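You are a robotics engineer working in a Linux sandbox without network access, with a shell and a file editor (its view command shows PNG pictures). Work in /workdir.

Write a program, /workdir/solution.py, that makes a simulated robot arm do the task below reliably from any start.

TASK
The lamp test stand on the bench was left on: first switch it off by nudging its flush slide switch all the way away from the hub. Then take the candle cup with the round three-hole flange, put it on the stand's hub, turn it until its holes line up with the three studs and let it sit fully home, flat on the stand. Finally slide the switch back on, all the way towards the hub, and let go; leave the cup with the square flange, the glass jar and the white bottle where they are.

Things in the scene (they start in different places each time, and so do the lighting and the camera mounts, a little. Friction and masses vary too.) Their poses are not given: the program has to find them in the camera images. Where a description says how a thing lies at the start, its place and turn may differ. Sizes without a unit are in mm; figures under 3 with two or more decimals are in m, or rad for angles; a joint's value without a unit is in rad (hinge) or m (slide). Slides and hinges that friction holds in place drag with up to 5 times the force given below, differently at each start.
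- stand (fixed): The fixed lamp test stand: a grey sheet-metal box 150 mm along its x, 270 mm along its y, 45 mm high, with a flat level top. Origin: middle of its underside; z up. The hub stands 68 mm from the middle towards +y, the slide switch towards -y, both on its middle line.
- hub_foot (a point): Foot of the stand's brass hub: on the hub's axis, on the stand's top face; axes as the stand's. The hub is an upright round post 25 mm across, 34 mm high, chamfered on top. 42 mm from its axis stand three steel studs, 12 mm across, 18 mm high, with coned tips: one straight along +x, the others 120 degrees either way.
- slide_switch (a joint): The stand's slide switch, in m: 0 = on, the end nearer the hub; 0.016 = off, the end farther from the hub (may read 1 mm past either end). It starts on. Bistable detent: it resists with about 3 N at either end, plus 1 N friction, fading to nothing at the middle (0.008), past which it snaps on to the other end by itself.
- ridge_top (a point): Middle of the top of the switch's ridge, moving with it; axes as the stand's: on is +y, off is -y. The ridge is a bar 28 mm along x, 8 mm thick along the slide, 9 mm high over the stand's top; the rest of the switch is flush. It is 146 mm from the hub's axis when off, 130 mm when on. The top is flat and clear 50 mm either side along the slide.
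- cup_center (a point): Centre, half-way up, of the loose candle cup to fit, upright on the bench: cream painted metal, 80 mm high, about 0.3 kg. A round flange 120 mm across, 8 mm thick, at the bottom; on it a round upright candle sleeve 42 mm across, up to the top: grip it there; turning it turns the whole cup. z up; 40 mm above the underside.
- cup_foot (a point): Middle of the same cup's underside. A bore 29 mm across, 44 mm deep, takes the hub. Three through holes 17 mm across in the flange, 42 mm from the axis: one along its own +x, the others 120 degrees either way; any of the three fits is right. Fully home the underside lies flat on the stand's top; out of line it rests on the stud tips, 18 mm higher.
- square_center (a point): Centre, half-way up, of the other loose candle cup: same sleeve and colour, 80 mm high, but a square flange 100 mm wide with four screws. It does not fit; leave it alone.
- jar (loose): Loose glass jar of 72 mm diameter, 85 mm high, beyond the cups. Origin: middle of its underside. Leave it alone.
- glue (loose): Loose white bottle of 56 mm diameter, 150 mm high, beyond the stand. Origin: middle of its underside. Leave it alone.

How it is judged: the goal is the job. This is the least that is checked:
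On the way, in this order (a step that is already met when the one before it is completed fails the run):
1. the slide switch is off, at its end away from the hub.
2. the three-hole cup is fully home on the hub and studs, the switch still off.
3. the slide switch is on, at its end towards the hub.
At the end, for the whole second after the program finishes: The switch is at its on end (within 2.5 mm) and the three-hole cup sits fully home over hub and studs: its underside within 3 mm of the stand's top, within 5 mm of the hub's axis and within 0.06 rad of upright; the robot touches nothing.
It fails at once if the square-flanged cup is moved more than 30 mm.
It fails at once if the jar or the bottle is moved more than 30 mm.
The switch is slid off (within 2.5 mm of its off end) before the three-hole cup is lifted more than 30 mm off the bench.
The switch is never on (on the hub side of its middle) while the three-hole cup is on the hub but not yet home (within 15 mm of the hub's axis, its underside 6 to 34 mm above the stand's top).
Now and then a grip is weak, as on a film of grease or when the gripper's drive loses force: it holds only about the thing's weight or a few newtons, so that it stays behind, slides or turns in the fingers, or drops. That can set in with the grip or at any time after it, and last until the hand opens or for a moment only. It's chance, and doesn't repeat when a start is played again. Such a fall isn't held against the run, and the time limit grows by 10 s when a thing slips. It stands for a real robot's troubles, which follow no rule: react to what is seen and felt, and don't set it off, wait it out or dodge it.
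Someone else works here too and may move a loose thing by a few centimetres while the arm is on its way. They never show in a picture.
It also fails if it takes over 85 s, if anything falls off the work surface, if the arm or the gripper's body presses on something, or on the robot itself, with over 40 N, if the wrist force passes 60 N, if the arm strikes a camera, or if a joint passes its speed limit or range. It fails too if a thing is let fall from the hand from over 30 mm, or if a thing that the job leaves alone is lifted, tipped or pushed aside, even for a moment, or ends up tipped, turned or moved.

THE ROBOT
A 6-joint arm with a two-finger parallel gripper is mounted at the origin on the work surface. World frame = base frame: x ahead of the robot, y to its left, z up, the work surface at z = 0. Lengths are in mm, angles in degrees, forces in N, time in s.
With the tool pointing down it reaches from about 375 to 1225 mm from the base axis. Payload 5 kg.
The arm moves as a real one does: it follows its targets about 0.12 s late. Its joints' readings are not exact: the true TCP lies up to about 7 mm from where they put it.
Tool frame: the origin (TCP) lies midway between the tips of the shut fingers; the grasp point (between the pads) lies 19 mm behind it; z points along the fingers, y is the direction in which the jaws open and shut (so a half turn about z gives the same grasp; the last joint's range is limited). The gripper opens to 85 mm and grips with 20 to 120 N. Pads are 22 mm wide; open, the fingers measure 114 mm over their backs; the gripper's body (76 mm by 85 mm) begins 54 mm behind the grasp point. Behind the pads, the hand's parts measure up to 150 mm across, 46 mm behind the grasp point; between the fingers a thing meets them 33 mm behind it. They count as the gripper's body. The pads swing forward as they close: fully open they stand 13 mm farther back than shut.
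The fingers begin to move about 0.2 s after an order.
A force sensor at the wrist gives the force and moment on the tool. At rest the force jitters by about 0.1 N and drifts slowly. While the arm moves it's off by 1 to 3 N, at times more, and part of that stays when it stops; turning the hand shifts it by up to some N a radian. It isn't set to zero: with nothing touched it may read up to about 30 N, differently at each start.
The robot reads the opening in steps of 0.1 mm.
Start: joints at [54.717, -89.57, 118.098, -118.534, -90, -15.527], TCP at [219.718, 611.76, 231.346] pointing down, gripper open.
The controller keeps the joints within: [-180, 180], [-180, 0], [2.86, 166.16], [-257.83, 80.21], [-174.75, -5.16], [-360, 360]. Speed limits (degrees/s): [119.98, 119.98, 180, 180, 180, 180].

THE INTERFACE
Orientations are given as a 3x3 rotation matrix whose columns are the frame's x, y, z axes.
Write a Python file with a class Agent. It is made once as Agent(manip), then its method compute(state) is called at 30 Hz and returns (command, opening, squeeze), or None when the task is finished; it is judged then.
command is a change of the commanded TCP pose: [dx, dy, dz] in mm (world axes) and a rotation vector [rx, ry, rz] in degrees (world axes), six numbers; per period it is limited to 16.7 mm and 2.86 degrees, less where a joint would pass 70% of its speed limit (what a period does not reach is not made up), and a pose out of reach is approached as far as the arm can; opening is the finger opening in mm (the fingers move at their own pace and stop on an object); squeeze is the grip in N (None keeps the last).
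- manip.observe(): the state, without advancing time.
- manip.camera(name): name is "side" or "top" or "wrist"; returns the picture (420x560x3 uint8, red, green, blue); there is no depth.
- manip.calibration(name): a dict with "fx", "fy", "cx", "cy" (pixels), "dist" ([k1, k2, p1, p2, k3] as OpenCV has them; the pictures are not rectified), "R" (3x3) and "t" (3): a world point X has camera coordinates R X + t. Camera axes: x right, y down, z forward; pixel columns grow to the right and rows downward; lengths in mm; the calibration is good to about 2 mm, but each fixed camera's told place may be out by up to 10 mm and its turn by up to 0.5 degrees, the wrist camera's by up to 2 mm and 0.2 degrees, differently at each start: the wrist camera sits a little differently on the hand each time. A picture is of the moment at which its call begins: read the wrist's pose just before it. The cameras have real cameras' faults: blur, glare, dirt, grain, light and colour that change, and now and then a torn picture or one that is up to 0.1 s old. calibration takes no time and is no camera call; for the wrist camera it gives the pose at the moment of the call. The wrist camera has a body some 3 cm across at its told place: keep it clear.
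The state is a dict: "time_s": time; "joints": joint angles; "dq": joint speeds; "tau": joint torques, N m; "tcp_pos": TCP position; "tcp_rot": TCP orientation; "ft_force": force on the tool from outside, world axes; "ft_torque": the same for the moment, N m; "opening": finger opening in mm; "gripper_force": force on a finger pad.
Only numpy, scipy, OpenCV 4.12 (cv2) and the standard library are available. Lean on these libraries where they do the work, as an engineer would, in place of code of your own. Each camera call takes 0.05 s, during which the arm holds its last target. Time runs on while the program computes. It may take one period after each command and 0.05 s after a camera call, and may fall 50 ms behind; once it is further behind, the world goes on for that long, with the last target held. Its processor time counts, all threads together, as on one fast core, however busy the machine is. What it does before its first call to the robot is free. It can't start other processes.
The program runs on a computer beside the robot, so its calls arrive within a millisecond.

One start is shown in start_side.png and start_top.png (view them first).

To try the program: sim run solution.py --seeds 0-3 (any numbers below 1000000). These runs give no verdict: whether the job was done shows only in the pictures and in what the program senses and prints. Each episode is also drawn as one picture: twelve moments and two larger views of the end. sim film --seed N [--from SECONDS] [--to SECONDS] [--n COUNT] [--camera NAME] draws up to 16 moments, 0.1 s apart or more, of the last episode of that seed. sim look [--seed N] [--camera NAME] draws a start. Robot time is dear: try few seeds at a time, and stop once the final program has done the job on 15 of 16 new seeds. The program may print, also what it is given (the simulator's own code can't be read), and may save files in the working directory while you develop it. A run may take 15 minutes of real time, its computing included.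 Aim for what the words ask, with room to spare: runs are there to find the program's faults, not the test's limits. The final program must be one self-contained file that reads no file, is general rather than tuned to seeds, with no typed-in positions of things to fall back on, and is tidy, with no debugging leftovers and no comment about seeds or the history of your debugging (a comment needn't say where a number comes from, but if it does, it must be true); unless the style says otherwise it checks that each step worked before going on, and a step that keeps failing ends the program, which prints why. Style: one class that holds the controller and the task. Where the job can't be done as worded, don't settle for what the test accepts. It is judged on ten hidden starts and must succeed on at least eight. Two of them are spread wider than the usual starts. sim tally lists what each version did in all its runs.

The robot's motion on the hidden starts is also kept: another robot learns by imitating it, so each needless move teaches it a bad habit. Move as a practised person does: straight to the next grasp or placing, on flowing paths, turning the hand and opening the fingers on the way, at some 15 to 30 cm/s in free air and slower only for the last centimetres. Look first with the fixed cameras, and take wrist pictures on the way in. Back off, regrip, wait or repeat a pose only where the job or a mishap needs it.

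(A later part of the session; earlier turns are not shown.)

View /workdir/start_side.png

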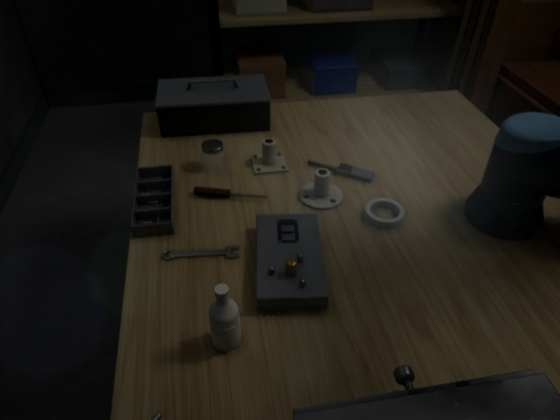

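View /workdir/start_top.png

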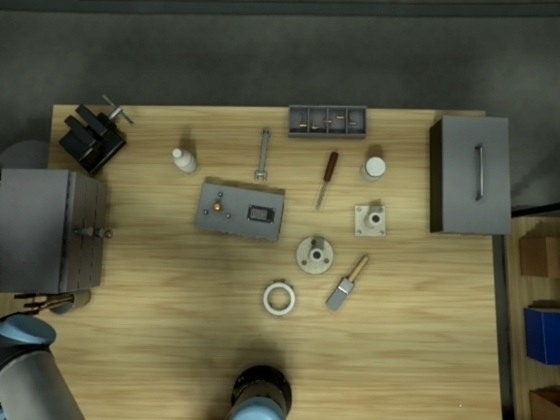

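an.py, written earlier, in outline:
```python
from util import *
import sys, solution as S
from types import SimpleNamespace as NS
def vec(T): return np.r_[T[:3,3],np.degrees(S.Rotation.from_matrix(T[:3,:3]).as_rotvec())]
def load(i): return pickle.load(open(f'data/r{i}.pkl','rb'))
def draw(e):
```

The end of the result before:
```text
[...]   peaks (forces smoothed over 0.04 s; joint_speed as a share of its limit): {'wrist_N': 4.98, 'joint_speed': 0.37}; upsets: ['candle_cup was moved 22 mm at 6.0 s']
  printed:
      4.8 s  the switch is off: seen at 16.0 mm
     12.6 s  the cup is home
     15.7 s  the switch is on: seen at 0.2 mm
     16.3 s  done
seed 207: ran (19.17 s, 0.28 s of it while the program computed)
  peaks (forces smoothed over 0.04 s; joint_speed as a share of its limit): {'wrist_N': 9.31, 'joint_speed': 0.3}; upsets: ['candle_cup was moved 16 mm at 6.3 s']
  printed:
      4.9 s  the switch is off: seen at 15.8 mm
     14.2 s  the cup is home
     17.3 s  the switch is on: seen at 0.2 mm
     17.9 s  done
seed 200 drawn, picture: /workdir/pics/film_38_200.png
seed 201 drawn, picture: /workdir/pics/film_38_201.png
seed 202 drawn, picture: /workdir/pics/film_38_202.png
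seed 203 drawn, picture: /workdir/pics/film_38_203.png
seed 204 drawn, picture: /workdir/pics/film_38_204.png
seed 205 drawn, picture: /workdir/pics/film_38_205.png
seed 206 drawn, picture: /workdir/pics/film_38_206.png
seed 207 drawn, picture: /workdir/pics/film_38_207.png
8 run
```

```bash
cd /workdir; sim run solution.py --seeds 208-215 | tee out.txt | grep -v drawn; python3 -c "
import cv2,glob,numpy as np
fs=sorted(glob.glob('pics/film_*_2[01][0-9].png'),key=lambda f:f[-7:])
o=[]
for f in fs:
    im=cv2.imread(f); a=im[675:,:600]; b=cv2.resize(im[450:675,900:],(600,450)); x=cv2.resize(np.hstack([a,b]),None,fx=.55,fy=.55,interpolation=cv2.INTER_AREA); cv2.putText(x,f[-7:-4],(5,40),0,.8,(0,0,255),2); o.append(x)
while len(o)%3:o.append(o[0]*0)
cv2.imwrite('v.png',np.vstack([np.hstack(o[i:i+3]) for i in range(0,len(o),3)]))"
```

View /workdir/v.png

```text
seed 208: ran (18.93 s, 0.23 s of it while the program computed)
  peaks (forces smoothed over 0.04 s; joint_speed as a share of its limit): {'wrist_N': 11.73, 'joint_speed': 0.27}
  printed:
      4.3 s  the switch is off: seen at 15.5 mm
     13.9 s  the cup is home
     17.0 s  the switch is on: seen at 0.2 mm
     17.6 s  done
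seed 209: ran (19.17 s, 0.25 s of it while the program computed)
  peaks (forces smoothed over 0.04 s; joint_speed as a share of its limit): {'wrist_N': 8.97, 'joint_speed': 0.24}
  printed:
      4.8 s  the switch is off: seen at 16.0 mm
     14.2 s  the cup is home
     17.3 s  the switch is on: seen at 0.8 mm
     17.9 s  done
seed 210: ran (18.51 s, 0.33 s of it while the program computed)
  peaks (forces smoothed over 0.04 s; joint_speed as a share of its limit): {'wrist_N': 7.4, 'joint_speed': 0.31}; upsets: ['candle_cup was moved 23 mm at 6.3 s']
  printed:
      4.9 s  the switch is off: seen at 15.5 mm
     13.5 s  the cup is home
     16.6 s  the switch is on: seen at 1.0 mm
     17.2 s  done
seed 211: ran (17.53 s, 0.27 s of it while the program computed)
  peaks (forces smoothed over 0.04 s; joint_speed as a share of its limit): {'wrist_N': 6.11, 'joint_speed': 0.28}; upsets: ['candle_cup was moved 22 mm at 5.8 s']
  printed:
      5.0 s  the switch is off: seen at 15.8 mm
     12.5 s  the cup is home
     15.6 s  the switch is on: seen at 0.5 mm
     16.2 s  done
seed 212: ran (16.98 s, 0.37 s of it while the program computed)
  peaks (forces smoothed over 0.04 s; joint_speed as a share of its limit): {'wrist_N': 9.47, 'joint_speed': 0.28}
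  printed:
      4.9 s  the switch is off: seen at 15.8 mm
     12.0 s  the cup is home
     15.1 s  the switch is on: seen at 0.2 mm
     15.7 s  done
seed 213: ran (19.78 s, 0.38 s of it while the program computed)
  peaks (forces smoothed over 0.04 s; joint_speed as a share of its limit): {'wrist_N': 8.94, 'joint_speed': 0.27}
  printed:
      4.9 s  the switch is off: seen at 15.2 mm
     14.8 s  the cup is home
     17.9 s  the switch is on: seen at 0.5 mm
     18.5 s  done
seed 214: ran (17.81 s, 0.29 s of it while the program computed)
  peaks (forces smoothed over 0.04 s; joint_speed as a share of its limit): {'wrist_N': 12.76, 'joint_speed': 0.28}; upsets: ['candle_cup was moved 24 mm at 5.5 s']
  printed:
      4.3 s  the switch is off: seen at 15.8 mm
     12.8 s  the cup is home
     15.9 s  the switch is on: seen at 0.2 mm
     16.5 s  done
seed 215: ran (14.21 s, 0.29 s of it while the program computed)
  peaks (forces smoothed over 0.04 s; joint_speed as a share of its limit): {'wrist_N': 31.41, 'joint_speed': 0.56}; upsets: ['candle_cup was moved 25 mm at 3.1 s']
  printed:
      4.8 s  the switch is off: seen at 15.8 mm
     10.2 s  the cup is blocked: lining it up again
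     11.3 s  the cup is blocked: lining it up again
     11.7 s  the cup is blocked: lining it up again
     12.9 s  the cup is blocked: lining it up again
     12.9 s  giving up: the cup will not go down on the hub
8 run
```

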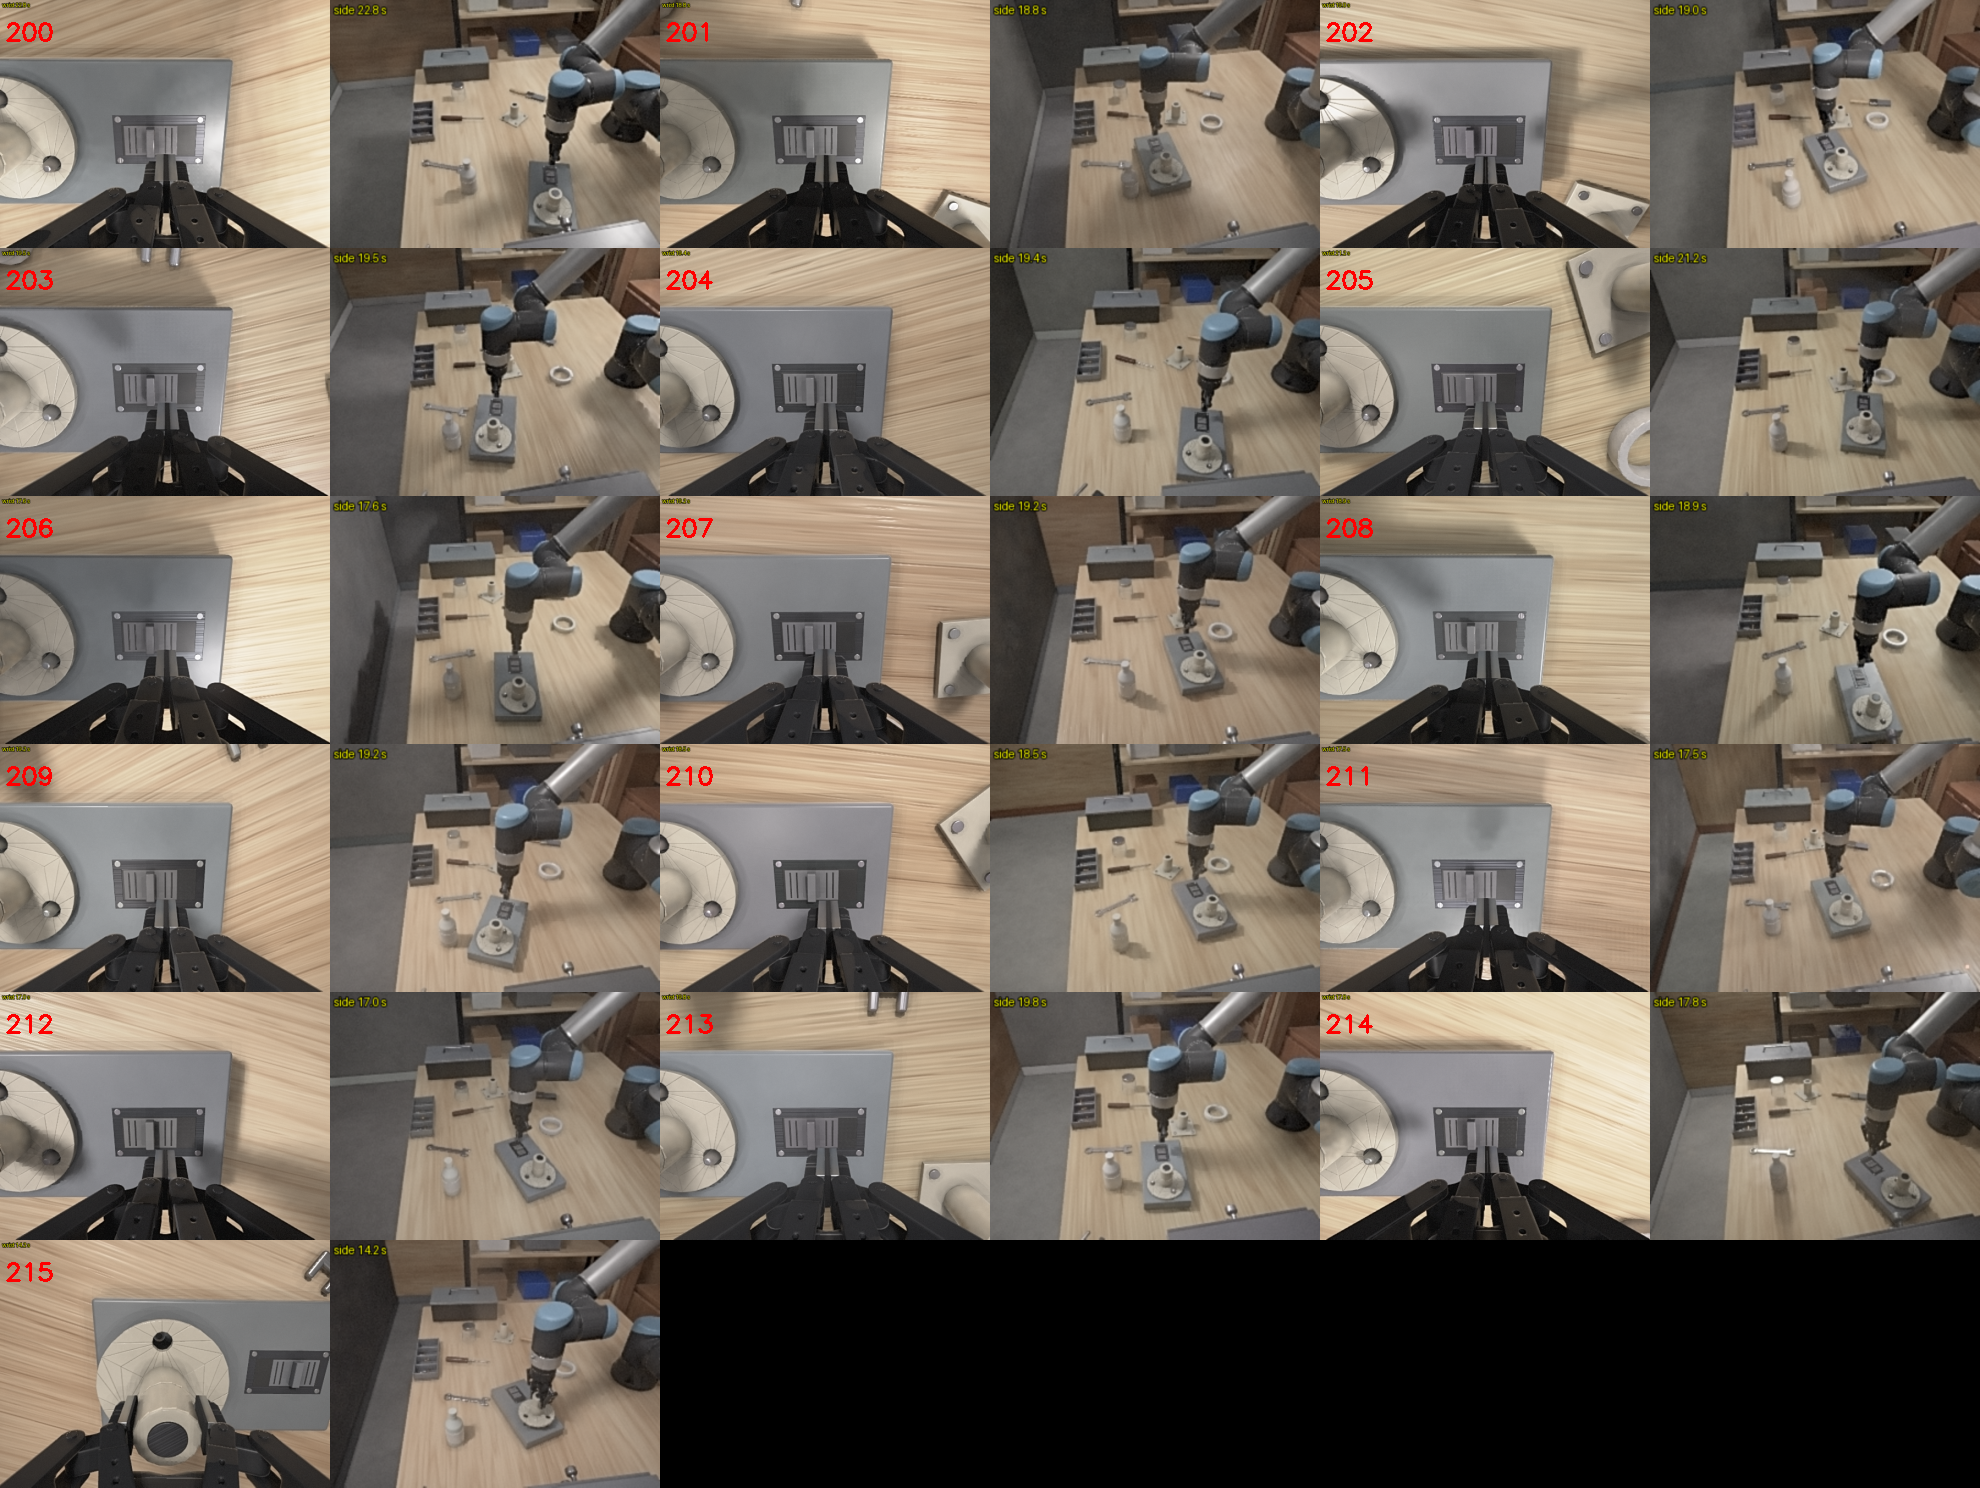

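```bash
cd /workdir; cp solution.py v1.py; sim film --seed 215 --from 7.4 --to 12.9 --n 16 --camera wrist; cat solution.py hook.py > dev.py; sim run dev.py --seeds 215 | tee out.txt; i=$(awk '$1=="id"{print $2}' out.txt); python3 an.py $i 9.3 11.8 | cut -c1-190; cp $(ls -t pics/* | grep -v _215.png | head -1) v2.png
```

View /workdir/v.png

```text
picture: /workdir/pics/part_0_215.png
seed 215: ran (14.21 s, 0.26 s of it while the program computed)
  peaks (forces smoothed over 0.04 s; joint_speed as a share of its limit): {'wrist_N': 31.68, 'joint_speed': 0.56}; upsets: ['candle_cup was moved 25 mm at 3.0 s']
  printed:
    id 8675
      4.8 s  the switch is off: seen at 15.8 mm
     10.2 s  the cup is blocked: lining it up again
     11.3 s  the cup is blocked: lining it up again
     11.7 s  the cup is blocked: lining it up again
     12.9 s  the cup is blocked: lining it up again
     12.9 s  giving up: the cup will not go down on the hub
seed 215 drawn, picture: /workdir/pics/film_47_215.png
1 run
 2.04 stand 0.85 [505.88 228.3   47.33  -1.49  -0.66  18.38] hand [400.11 304.68 215.05] prev [500.53 230.96  45.     0.     0.    17.65] (False, 0.0)
 2.36 stand 0.88 [505.61 227.51  47.5   -0.64  -0.7   18.29] hand [450.55 241.27 198.33] prev [505.88 228.3   47.33  -1.49  -0.66  18.38] (False, 0.0)
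 2.67 stand 0.91 [505.51 226.41  47.74  -0.34  -0.39  18.22] hand [498.6  179.15 174.14] prev [505.25 228.19  47.39  -1.    -0.67  18.37] (True, np.float64(0.25))
 2.92 stand 0.76 [509.07 221.08  45.47   0.91  -1.07  18.3 ] hand [528.19 139.02 139.71] prev [505.12 227.35  47.64  -0.75  -0.56  18.31] (True, np.float64(0.0))
 3.17 stand 0.71 [506.45 223.72  44.43   1.98  -0.6   18.49] hand [539.7  122.04  99.65] prev [505.28 226.42  48.15  -0.5   -0.68  18.31] (True, np.float64(0.0))
 3.42 stand 0.89 [504.62 226.16  46.25  -0.95  -0.88  18.44] hand [540.69 120.    74.84] prev [505.44 225.79  48.28  -0.16  -0.74  18.34] (True, np.float64(0.25))
 4.74 stand 0.95 [504.55 225.96  48.81  -0.09  -0.72  18.47] hand [547.05  99.03  53.73] prev [504.92 226.2   47.66  -0.35  -0.7   18.34] (True, np.float64(15.75))
 5.67 cup 0.96 [435.26 -74.52   5.32  -0.64  -0.35 -47.72] hand [515.71  41.2  139.33] prev [442.99 -87.68   0.     0.     0.   -48.93] 
 5.86 cup 0.96 [434.48 -75.08   5.     0.18  -0.69 -48.78] hand [496.16  10.08 141.11] prev [435.26 -74.52   5.32  -0.64  -0.35 -47.72] 
 6.04 cup 0.96 [433.84 -75.69   4.22   0.29  -0.66 -48.71] hand [473.42 -18.14 143.07] prev [434.72 -74.87   5.16   0.02  -0.58 -48.4 ] 
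 6.22 cup 0.97 [433.43 -76.07   3.83   0.15  -0.61 -48.69] hand [450.9  -49.93 135.01] prev [434.3  -75.02   4.63   0.15  -0.61 -48.62] 
 7.54 held 0.98 [  -3.2    -0.96  -45.8    -0.17    0.24 -119.47] hand [434.96 -73.25  48.84] prev [  -2.19    0.76  -44.38    0.02    0.01 -119.28] 
 7.79 held 0.96 [  -3.16   -0.85  -45.55   -0.2     0.36 -119.49] hand [434.54 -73.01  65.17] prev [  -3.2    -0.96  -45.8    -0.17    0.24 -119.47] 
 8.04 held 0.94 [  -3.     -0.88  -45.58   -0.06    0.27 -119.86] hand [435.34 -72.17 114.18] prev [  -3.18   -0.9   -45.67   -0.18    0.3  -119.48] 
 8.53 held 0.92 [  -3.09   -1.    -46.12    0.05    0.08 -119.36] hand [455.23  10.09 160.66] prev [  -3.09   -0.89  -45.63   -0.12    0.29 -119.67] 
 8.88 held 0.95 [  -2.85   -0.93  -46.06    0.21    0.06 -119.39] hand [475.3   93.7  161.11] prev [  -3.09   -0.94  -45.88   -0.04    0.18 -119.51] 
 8.88 stand 0.83 [504.84 225.57  47.3   -0.47  -0.28  18.42] hand [475.3   93.7  161.11] prev [504.79 226.09  48.16  -0.34  -0.71  18.37] (True, np.float64(16.0))
 9.12 held 0.97 [  -2.88   -0.92  -45.46   -0.05    0.21 -119.35] hand [489.82 153.23 160.65] prev [  -2.97   -0.94  -45.97    0.09    0.12 -119.45] 
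 9.12 stand 0.20 [507.77 223.28  53.37  -0.3   -1.34  16.41] hand [489.82 153.23 160.65] prev [505.06 226.1   47.85  -0.34  -0.65  18.37] (False, np.float64(16.0))
 9.38 held 0.94 [  -2.78   -0.87  -45.22   -0.07    0.27 -119.35] hand [501.01 199.89 155.31] prev [  -2.93   -0.93  -45.71    0.02    0.17 -119.4 ] 
 9.38 stand 0.49 [509.27 230.95  45.09  -0.92  -1.54  18.11] hand [501.01 199.89 155.31] prev [505.06 226.1   47.85  -0.34  -0.65  18.37] (False, np.float64(16.0))
 9.62 held 0.96 [  -2.96   -0.92  -45.51   -0.13    0.27 -119.36] hand [506.25 221.21 143.43] prev [  -2.85   -0.9   -45.47   -0.03    0.22 -119.37] 
 9.62 stand 0.92 [505.33 227.19  48.63  -0.26  -0.88  18.36] hand [506.25 221.21 143.43] prev [505.74 226.23  47.55  -0.39  -0.72  18.36] (True, np.float64(16.0))
10.14 held 0.98 [  -2.86   -0.88  -45.5     0.04    0.23 -119.57] hand [507.37 221.08 128.35] prev [  -2.91   -0.91  -45.49   -0.08    0.25 -119.37] 
10.39 held 0.97 [  -3.04   -0.93  -45.55   -0.16    0.3  -119.66] hand [506.37 220.81 131.98] prev [  -2.88   -0.9   -45.49   -0.02    0.24 -119.47] 
10.39 stand 0.93 [505.23 227.26  48.61  -0.35  -0.71  18.38] hand [506.37 220.81 131.98] prev [505.44 226.74  48.02  -0.37  -0.74  18.37] (True, np.float64(16.0))
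10.64 held 0.97 [  -2.99   -0.94  -45.59   -0.11    0.26 -119.44] hand [507.02 223.96 140.42] prev [  -2.96   -0.91  -45.52   -0.09    0.27 -119.57] 
10.64 stand 0.93 [505.25 227.23  48.62  -0.3   -0.88  18.39] hand [507.02 223.96 140.42] prev [505.35 226.95  48.16  -0.36  -0.74  18.37] (True, np.float64(16.0))
11.26 held 0.97 [  -2.16    1.17  -46.      1.66    1.5  -119.24] hand [507.07 223.18 125.55] prev [  -2.98   -0.93  -45.56   -0.1     0.27 -119.5 ] 
11.64 held 0.97 [  -2.84   -0.04  -45.99    0.5     0.96 -119.61] hand [506.6  218.74 129.27] prev [  -2.16    1.17  -46.      1.66    1.5  -119.24] 
11.89 held 0.98 [  -2.87   -0.05  -45.88    0.44    0.98 -119.62] hand [506.23 217.8  132.42] prev [  -2.84   -0.04  -45.99    0.5     0.96 -119.61] 
11.89 stand 0.93 [505.23 227.2   48.54  -0.37  -0.74  18.39] hand [506.23 217.8  132.42] prev [505.28 227.06  48.36  -0.35  -0.76  18.38] (True, np.float64(16.0))
12.14 held 0.97 [  -2.76   -0.05  -45.97    0.56    0.91 -119.27] hand [506.93 221.73 144.23] prev [  -2.85   -0.04  -45.93    0.47    0.97 -119.61] 
12.14 stand 0.93 [504.48 226.8   48.01  -0.44  -1.    18.7 ] hand [506.93 221.73 144.23] prev [505.26 227.14  48.51  -0.28  -0.77  18.38] (True, np.float64(16.0))
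12.86 held 0.97 [  -2.01    1.76  -46.12    2.09    1.92 -119.19] hand [507.12 223.26 125.36] prev [  -2.81   -0.05  -45.95    0.51    0.94 -119.44] 
9.31 [503.78 215.27 152.3 ] [498.65 189.92 157.37] [0. 0. 0.] 41.4 20.9 2ms
9.34 [505.04 220.5  149.7 ] [499.89 195.13 156.4 ] [ 0.38 -0.18 -0.02] 41.4 20.9 2ms
9.38 [506.14 224.51 146.55] [501.01 199.89 155.31] [ 1.45 -1.14 -0.25] 41.4 20.9 27ms
9.46 [506.61 226.17 144.53] [503.35 209.95 152.04] [ 0.27 -1.34 -0.17] 41.4 20.9 2ms
9.49 [506.96 227.36 142.41] [504.04 212.86 150.75] [-0.54 -1.7   0.16] 41.4 20.9 2ms
9.53 [507.17 228.02 140.3 ] [504.77 215.56 149.18] [-0.14 -1.27 -0.7 ] 41.4 20.9 2ms
9.56 [507.26 228.23 138.28] [505.39 217.89 147.39] [-1.65 -1.08 -0.33] 41.4 20.9 1ms
9.59 [507.32 228.25 135.17] [505.88 219.79 145.45] [-0.34 -1.19 -0.4 ] 41.4 20.9 3ms
9.62 [507.28 228.39 132.66] [506.25 221.21 143.43] [-0.88 -1.37 -0.44] 41.4 20.9 31ms
9.71 [507.25 228.47 131.4 ] [506.68 223.04 138.4 ] [-0.49 -1.7  -0.76] 41.4 20.9 3ms
9.74 [507.22 228.53 130.24] [506.75 223.37 136.81] [-0.44 -2.12 -0.52] 41.4 20.9 2ms
9.78 [507.19 228.59 129.18] [506.82 223.61 135.24] [-0.49 -1.57 -0.35] 41.4 20.9 2ms
9.81 [507.17 228.64 128.21] [506.84 223.78 133.75] [-0.19 -1.69 -1.03] 41.4 20.9 1ms
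9.84 [507.15 228.67 127.31] [506.82 223.91 132.36] [-0.62 -1.36 -0.81] 41.4 20.9 2ms
9.88 [507.14 228.7  126.43] [506.8  224.01 131.1 ] [-0.34 -1.52 -0.72] 41.4 20.9 2ms
9.91 [507.13 228.72 125.55] [506.78 224.08 129.95] [-0.07 -1.4  -0.59] 41.4 20.9 1ms
9.94 [507.12 228.73 124.66] [506.77 224.13 128.9 ] [-0.51 -2.04 -0.95] 41.4 20.9 1ms
9.97 [506.85 224.18 128.  ] [506.85 224.18 128.  ] [-1.98 -2.51 11.45] 41.4 22.0 1ms
10.01 [506.85 224.18 128.  ] [507.3  224.16 127.53] [-4.01 -0.92 20.34] 41.5 22.8 1ms
10.04 [506.85 224.18 128.  ] [507.51 223.7  127.49] [-1.41  1.84 13.92] 41.4 22.3 1ms
10.07 [506.85 224.18 128.  ] [507.48 222.67 127.77] [ 1.13 -0.07  8.05] 41.4 21.7 1ms
10.11 [506.85 224.18 128.  ] [507.39 221.79 128.06] [0.62 0.8  8.53] 41.4 21.8 1ms
10.14 [506.86 224.35 128.64] [507.37 221.08 128.35] [ 0.3  -1.9   8.59] 41.4 21.7 19ms
10.22 [506.88 224.68 129.93] [507.23 220.19 128.61] [ 0.13 -1.    6.  ] 41.4 21.5 2ms
10.26 [506.9  225.19 131.86] [507.11 220.06 128.67] [ 0.44 -1.43  3.42] 41.4 21.3 2ms
10.29 [506.94 225.87 134.45] [506.88 220.03 128.85] [-0.12 -1.71 -1.13] 41.4 20.9 2ms
10.32 [506.99 226.65 137.41] [506.56 220.16 129.3 ] [-0.46 -1.79 -1.57] 41.4 20.9 2ms
10.36 [507.04 227.69 141.37] [506.41 220.4  130.34] [-0.7  -1.52 -1.54] 41.4 20.9 2ms
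10.39 [507.08 228.25 143.14] [506.37 220.81 131.98] [-0.43 -2.01 -1.34] 41.4 20.9 35ms
10.47 [507.09 228.48 142.64] [506.63 222.25 137.57] [ 0.14 -1.28  0.02] 41.4 20.9 3ms
10.51 [507.09 228.59 140.9 ] [506.75 222.71 139.33] [-0.12 -2.05  0.09] 41.4 20.9 2ms
10.54 [507.1  228.66 138.9 ] [506.82 223.13 140.66] [ 0.13 -1.78  0.33] 41.4 20.9 2ms
10.57 [507.09 228.71 137.1 ] [506.93 223.49 141.33] [ 0.02 -1.87  0.83] 41.4 20.9 1ms
10.61 [507.08 228.79 134.31] [507.03 223.77 141.23] [-0.49 -1.78  0.65] 41.4 20.9 2ms
10.64 [507.06 228.88 131.99] [507.02 223.96 140.42] [-0.68 -1.95  0.15] 41.4 20.9 31ms
10.72 [507.05 228.92 130.81] [506.81 224.22 136.88] [-0.61 -2.18 -1.24] 41.4 20.9 3ms
10.76 [507.03 228.96 129.73] [506.75 224.28 135.58] [-0.38 -1.95 -0.76] 41.4 20.9 2ms
10.79 [507.02 229.   128.73] [506.74 224.34 134.25] [-0.41 -1.79 -0.72] 41.4 20.9 1ms
10.82 [507.   229.03 127.82] [506.72 224.39 132.93] [-0.34 -1.97 -0.71] 41.4 20.9 1ms
10.86 [506.99 229.05 126.94] [506.68 224.44 131.67] [ 0.01 -2.08 -0.75] 41.4 20.9 1ms
10.89 [506.98 229.07 126.05] [506.65 224.48 130.51] [-0.51 -1.34  0.06] 41.4 20.9 1ms
10.93 [506.98 229.09 125.16] [506.63 224.52 129.44] [-0.8  -2.11 -0.36] 41.4 20.9 1ms
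10.96 [506.97 229.11 124.27] [506.62 224.56 128.44] [-1.04 -1.98  0.43] 41.4 20.9 1ms
10.99 [506.97 229.11 123.37] [506.64 224.64 127.53] [-2.45  1.4   4.07] 41.4 21.4 1ms
11.03 [506.96 229.12 122.47] [506.73 224.84 126.74] [-3.43  4.84  8.95] 41.4 21.9 1ms
11.06 [506.96 229.13 121.58] [506.89 225.07 126.05] [-4.09  8.1  13.48] 41.4 22.6 1ms
11.09 [507.08 225.31 125.38] [507.08 225.31 125.38] [-5.48 11.46 17.96] 41.4 23.4 1ms
11.12 [507.08 225.31 125.38] [507.3  225.45 124.77] [-6.1  15.17 20.65] 41.4 24.4 1ms
11.16 [507.08 225.31 125.38] [507.27 225.08 124.55] [-5.03 17.16 12.21] 41.4 26.7 0ms
11.19 [507.08 225.31 125.38] [507.05 224.33 124.74] [-6.01 19.1  14.01] 41.5 29.5 1ms
11.22 [507.08 225.31 125.38] [507.04 223.67 125.17] [-6.14 19.02 14.52] 41.5 30.6 1ms
11.26 [507.07 225.4  126.04] [507.07 223.18 125.55] [-6.94 19.85 14.54] 41.5 31.2 21ms
11.34 [507.07 225.59 127.37] [507.11 222.59 126.04] [-6.84 20.68 14.66] 41.5 31.6 3ms
11.38 [507.06 225.87 129.35] [507.05 222.49 126.19] [-6.4  19.72 13.81] 41.5 31.4 3ms
11.41 [507.05 226.24 131.98] [506.99 222.41 126.52] [-5.74 17.3  11.76] 41.5 30.0 2ms
11.44 [507.04 226.71 135.29] [506.9  222.35 127.19] [-4.38 12.23  8.11] 41.5 27.5 2ms
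11.47 [506.82 222.11 128.27] [506.82 222.11 128.27] [ 1.31 -3.83 -1.91] 41.4 22.1 1ms
11.51 [506.82 222.11 128.27] [506.69 221.76 129.71] [-2.18 -1.14 -0.8 ] 41.4 22.3 1ms
11.54 [506.82 222.11 128.27] [506.86 221.19 130.68] [0.44 0.3  1.9 ] 41.4 22.4 1ms
11.57 [506.82 222.11 128.27] [506.98 220.27 130.53] [-0.07 -1.11  0.24] 41.4 22.3 1ms
11.61 [506.82 222.11 128.27] [506.79 219.39 129.87] [-0.64 -1.44 -1.54] 41.4 22.3 1ms
11.64 [506.82 222.11 128.94] [506.6  218.74 129.27] [-0.58 -1.79 -1.68] 41.4 22.3 25ms
11.72 [506.82 222.12 130.27] [506.68 218.02 128.8 ] [-0.95 -1.09  5.16] 41.4 23.2 2ms
11.76 [506.82 222.15 132.27] [506.73 217.9  128.85] [-0.5  -1.19  2.37] 41.4 22.8 2ms
11.79 [506.82 222.25 134.94] [506.59 217.79 129.03] [-0.16 -1.76 -1.44] 41.4 22.3 2ms
```

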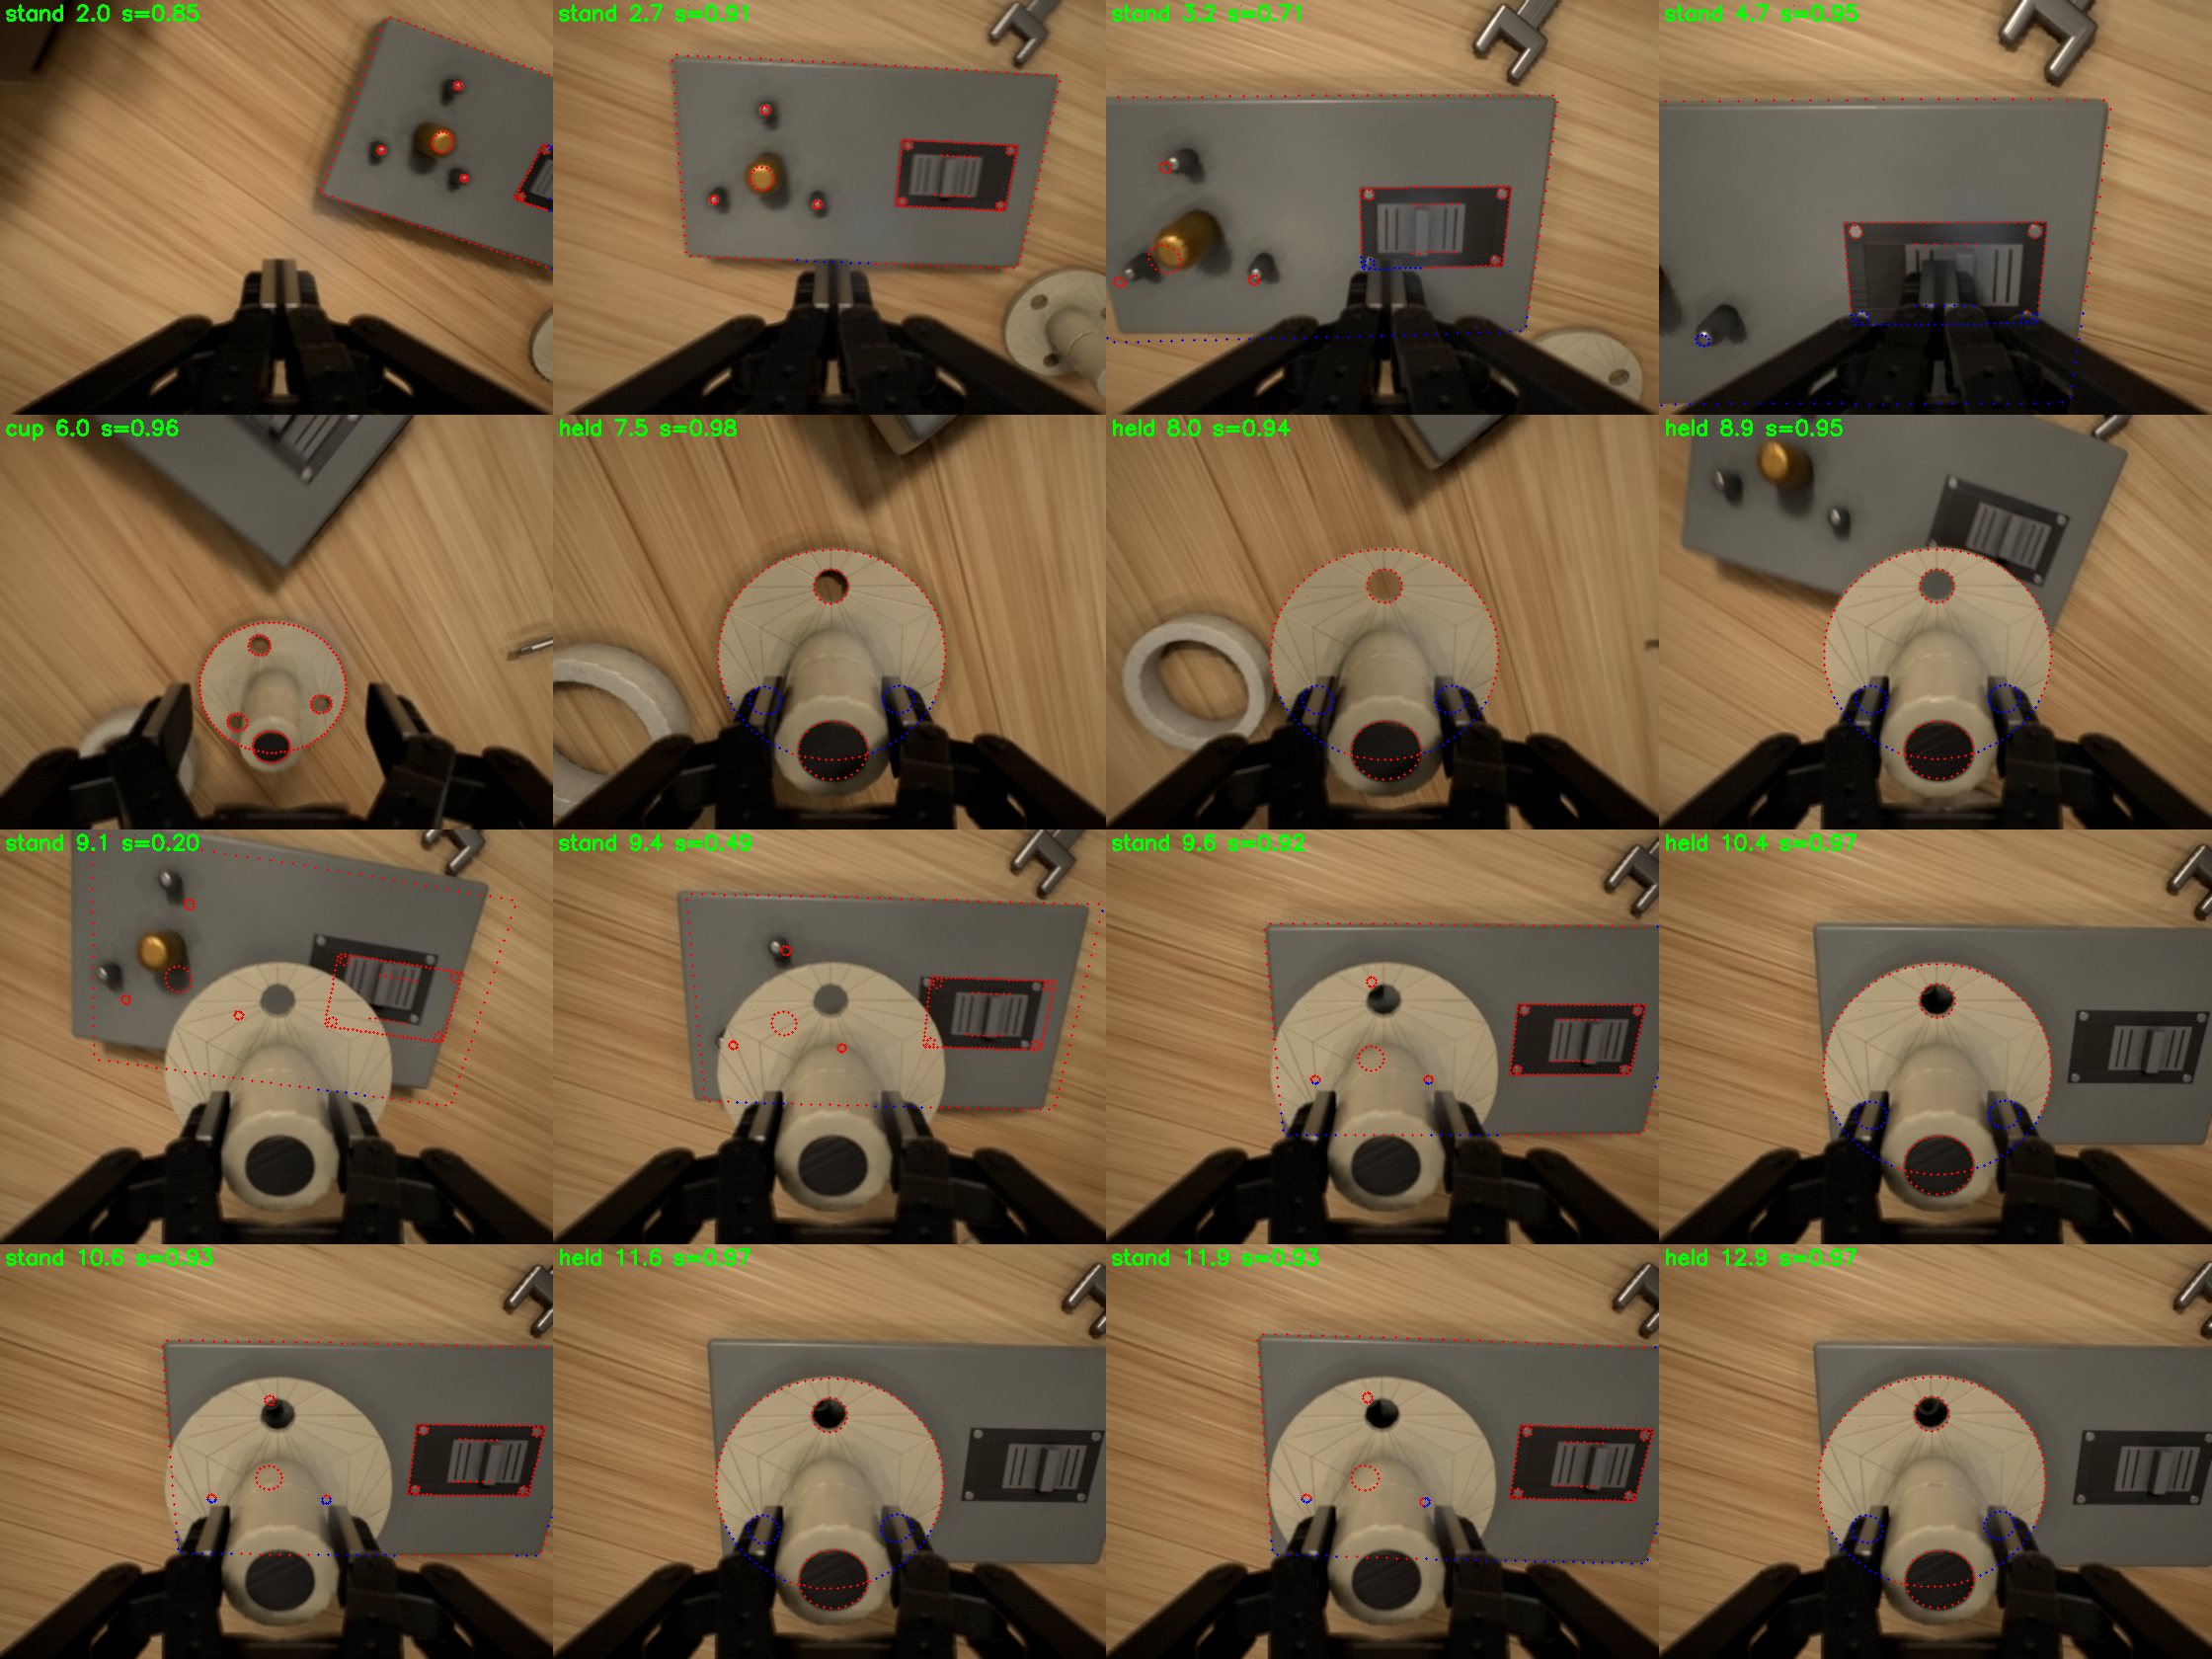

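```bash
cd /workdir; cat > t8.py <<'E'
from an import *
from scipy.optimize import least_squares
def fk(q,tool=0):
    d=[180.7,0,0,174.15,119.85,116.55+tool];a=[0,-612.7,-571.55,0,0,0];al=np.radians([90,0,0,90,-90,0]);T=S.turn(np.pi);fr=[]
    for i in range(6):
        fr.append(T);T=T@S.turn(q[i])@S.pose((a[i],0,d[i]),(al[i],0,0))
    return T,fr
log=load('8675')[0]
for l in log[::90]:
    T,_=fk(np.radians(l[0]['joints'])); print((l[0]['tcp_pos']-T[:3,3])@T[:3,:3])
def series(i):
    log=load(i)[0]; t=np.array([l[0]['time_s'] for l in log]); return log,t,np.array([l[1][:3,3] for l in log]),np.array([l[0]['tcp_pos'] for l in log])
def pred(t,C,d,tau):
    ti=t[1:]-1/30   # issue times
    g=np.arange(0,t[-1],.002); k=np.clip(np.searchsorted(ti,g-d)-1,0,None); u=C[k]
    from scipy.signal import lfilter
    for ta in tau:
        a=np.exp(-.002/ta); u=lfilter([1-a],[1,-a],u-u[0],axis=0)+u[0]
    return np.array([np.interp(t,g,u[:,j]) for j in range(3)]).T
D=[series(i) for i in ('3885','813','7485')]
best=min(((np.sqrt(np.mean(np.concatenate([(pred(t,C,d,(a,b))-P)[5:] for _,t,C,P in D])**2)),d,a,b) for d in np.arange(0.01,.09,.006) for a in np.arange(.03,.09,.006) for b in (0.001,.015,.03)));print(best)
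log,t,C,P=series('8675');E=P-pred(t,C,best[1],best[2:])
for k in range(1,len(t)-1):
    q=np.radians(log[k][0]['joints']);T,fr=fk(q,log and 170)
    J=np.array([np.r_[np.cross(f[:3,2],T[:3,3]-f[:3,3]),f[:3,2]] for f in fr]).T
    st=S.difference(log[k][1],log[k-1][1]); r=np.degrees(np.linalg.solve(J,st))*30/np.array([120,120,180,180,180,180])
    if abs(r).max()>.55 or k%12==0: print('%.2f'%t[k],'step %.1f'%np.linalg.norm(st[:3]),r,E[k])
E
python3 t8.py
```

```text
[  0.06   0.36 172.54]
[  0.07   0.22 172.37]
[ -0.25   0.09 172.37]
[  0.09   0.3  172.43]
(np.float64(0.18863791607323818), np.float64(0.046000000000000006), np.float64(0.05999999999999999), 0.03)
0.71 step 8.5 [-0.17 -0.16  0.08  0.03 -0.   -0.05] [ 0.21 -0.28  0.01]
1.11 step 8.5 [-0.22 -0.12  0.07  0.01  0.   -0.  ] [ 0.48 -0.08  0.18]
1.51 step 8.5 [-0.24 -0.05  0.05 -0.02 -0.    0.02] [0.47 0.02 0.07]
1.91 step 8.5 [-0.24  0.01  0.04 -0.04 -0.    0.02] [0.42 0.1  0.02]
2.36 step 15.0 [-0.38  0.13  0.03 -0.13  0.01 -0.06] [0.4  0.15 0.  ]
2.86 step 7.2 [-0.09  0.15  0.04 -0.14  0.   -0.05] [0.46 0.15 0.03]
3.36 step 2.0 [-0.01  0.05  0.01 -0.05  0.01 -0.  ] [-0.01 -0.01 -0.09]
3.81 step 0.9 [-0.02  0.02  0.   -0.01 -0.   -0.01] [-0.01 -0.09 -0.03]
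4.21 step 0.9 [-0.02  0.   -0.    0.    0.   -0.01] [-0.08  0.23 -0.03]
4.61 step 0.3 [-0.01  0.   -0.    0.    0.   -0.  ] [0.04 0.04 0.03]
5.06 step 6.0 [-0.   -0.16 -0.04  0.15  0.   -0.01] [-0.24  0.01 -0.02]
5.46 step 13.2 [-0.35 -0.25  0.11  0.06  0.01 -0.7 ] [ 0.3  -0.43  0.2 ]
5.49 step 12.5 [-0.34 -0.21  0.11  0.03  0.01 -0.69] [ 0.29 -0.49  0.21]
5.58 step 6.9 [-0.19 -0.11  0.06  0.02  0.   -0.6 ] [ 0.53 -0.02  0.14]
5.61 step 6.8 [-0.19 -0.11  0.06  0.02  0.   -0.56] [ 0.39 -0.29  0.18]
5.64 step 11.8 [-0.34 -0.18  0.1   0.03  0.   -0.69] [ 0.43 -0.22  0.18]
5.67 step 11.0 [-0.29 -0.23  0.1   0.06 -0.01 -0.66] [ 0.39 -0.22  0.17]
5.76 step 6.2 [-0.16 -0.13  0.05  0.04 -0.01 -0.57] [0.51 0.29 0.09]
5.83 step 11.3 [-0.31 -0.24  0.1   0.06 -0.01 -0.67] [ 0.17 -0.07  0.13]
5.86 step 12.4 [-0.36 -0.24  0.12  0.03  0.   -0.71] [ 0.16 -0.08  0.12]
5.94 step 7.7 [-0.24 -0.13  0.08  0.    0.   -0.63] [0.41 0.23 0.04]
5.97 step 8.1 [-0.26 -0.12  0.08 -0.01  0.01 -0.59] [ 0.16 -0.16  0.06]
6.01 step 14.4 [-0.45 -0.18  0.15 -0.04  0.01 -0.77] [ 0.3  -0.14  0.1 ]
6.04 step 13.3 [-0.41 -0.11  0.15 -0.09  0.01 -0.67] [ 0.43 -0.08  0.1 ]
6.51 step 3.6 [-0.    0.1   0.04 -0.11  0.   -0.  ] [1.61 1.82 0.22]
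6.91 step 1.2 [-0.    0.04  0.01 -0.04  0.   -0.  ] [1.3  1.9  0.26]
7.31 step 0.0 [-0. -0.  0.  0.  0. -0.] [1.32 1.89 0.3 ]
7.76 step 12.1 [ 0.   -0.41 -0.1   0.38 -0.    0.  ] [0.91 2.13 0.08]
8.26 step 8.5 [ 0.29  0.01 -0.02  0.01 -0.    0.44] [1.7  2.08 0.08]
8.49 step 15.0 [ 0.51  0.12 -0.05 -0.04 -0.    0.81] [1.63 1.85 0.13]
8.53 step 15.0 [ 0.51  0.13 -0.05 -0.03 -0.    0.81] [1.61 1.94 0.12]
8.61 step 8.6 [ 0.29  0.08 -0.04 -0.02 -0.    0.66] [1.16 0.49 0.12]
8.64 step 8.6 [ 0.29  0.09 -0.04 -0.02 -0.    0.57] [1.08 0.43 0.09]
8.71 step 8.6 [ 0.28  0.09 -0.04 -0.02 -0.    0.51] [ 0.8  -0.82  0.08]
8.84 step 15.0 [ 0.48  0.19 -0.09 -0.04 -0.01  0.79] [ 0.62 -1.83  0.11]
8.88 step 15.0 [ 0.48  0.2  -0.09 -0.04 -0.01  0.78] [ 0.64 -1.8   0.12]
9.21 step 5.1 [ 0.14  0.1  -0.03 -0.03 -0.    0.15] [-0.07 -4.95  0.24]
9.71 step 1.3 [ 0.    0.02  0.01 -0.03  0.    0.  ] [-0.41 -4.53  0.12]
10.11 step 0.0 [ 0. -0. -0.  0.  0. -0.] [ 0.42 -4.2   0.87]
10.61 step 2.8 [ 0.    0.06  0.03 -0.07 -0.    0.02] [-0.04 -4.42  0.1 ]
11.06 step 0.9 [ 0.    0.02  0.01 -0.02  0.    0.  ] [-0.09 -4.    0.4 ]
11.51 step 0.0 [ 0. -0.  0. -0. -0.  0.] [-0.37 -4.14  0.28]
12.01 step 1.4 [ 0.03  0.03  0.   -0.02 -0.    0.02] [-0.28 -4.38  0.04]
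12.46 step 0.9 [ 0.    0.02  0.01 -0.02 -0.    0.01] [-0.4  -4.45  0.01]
```

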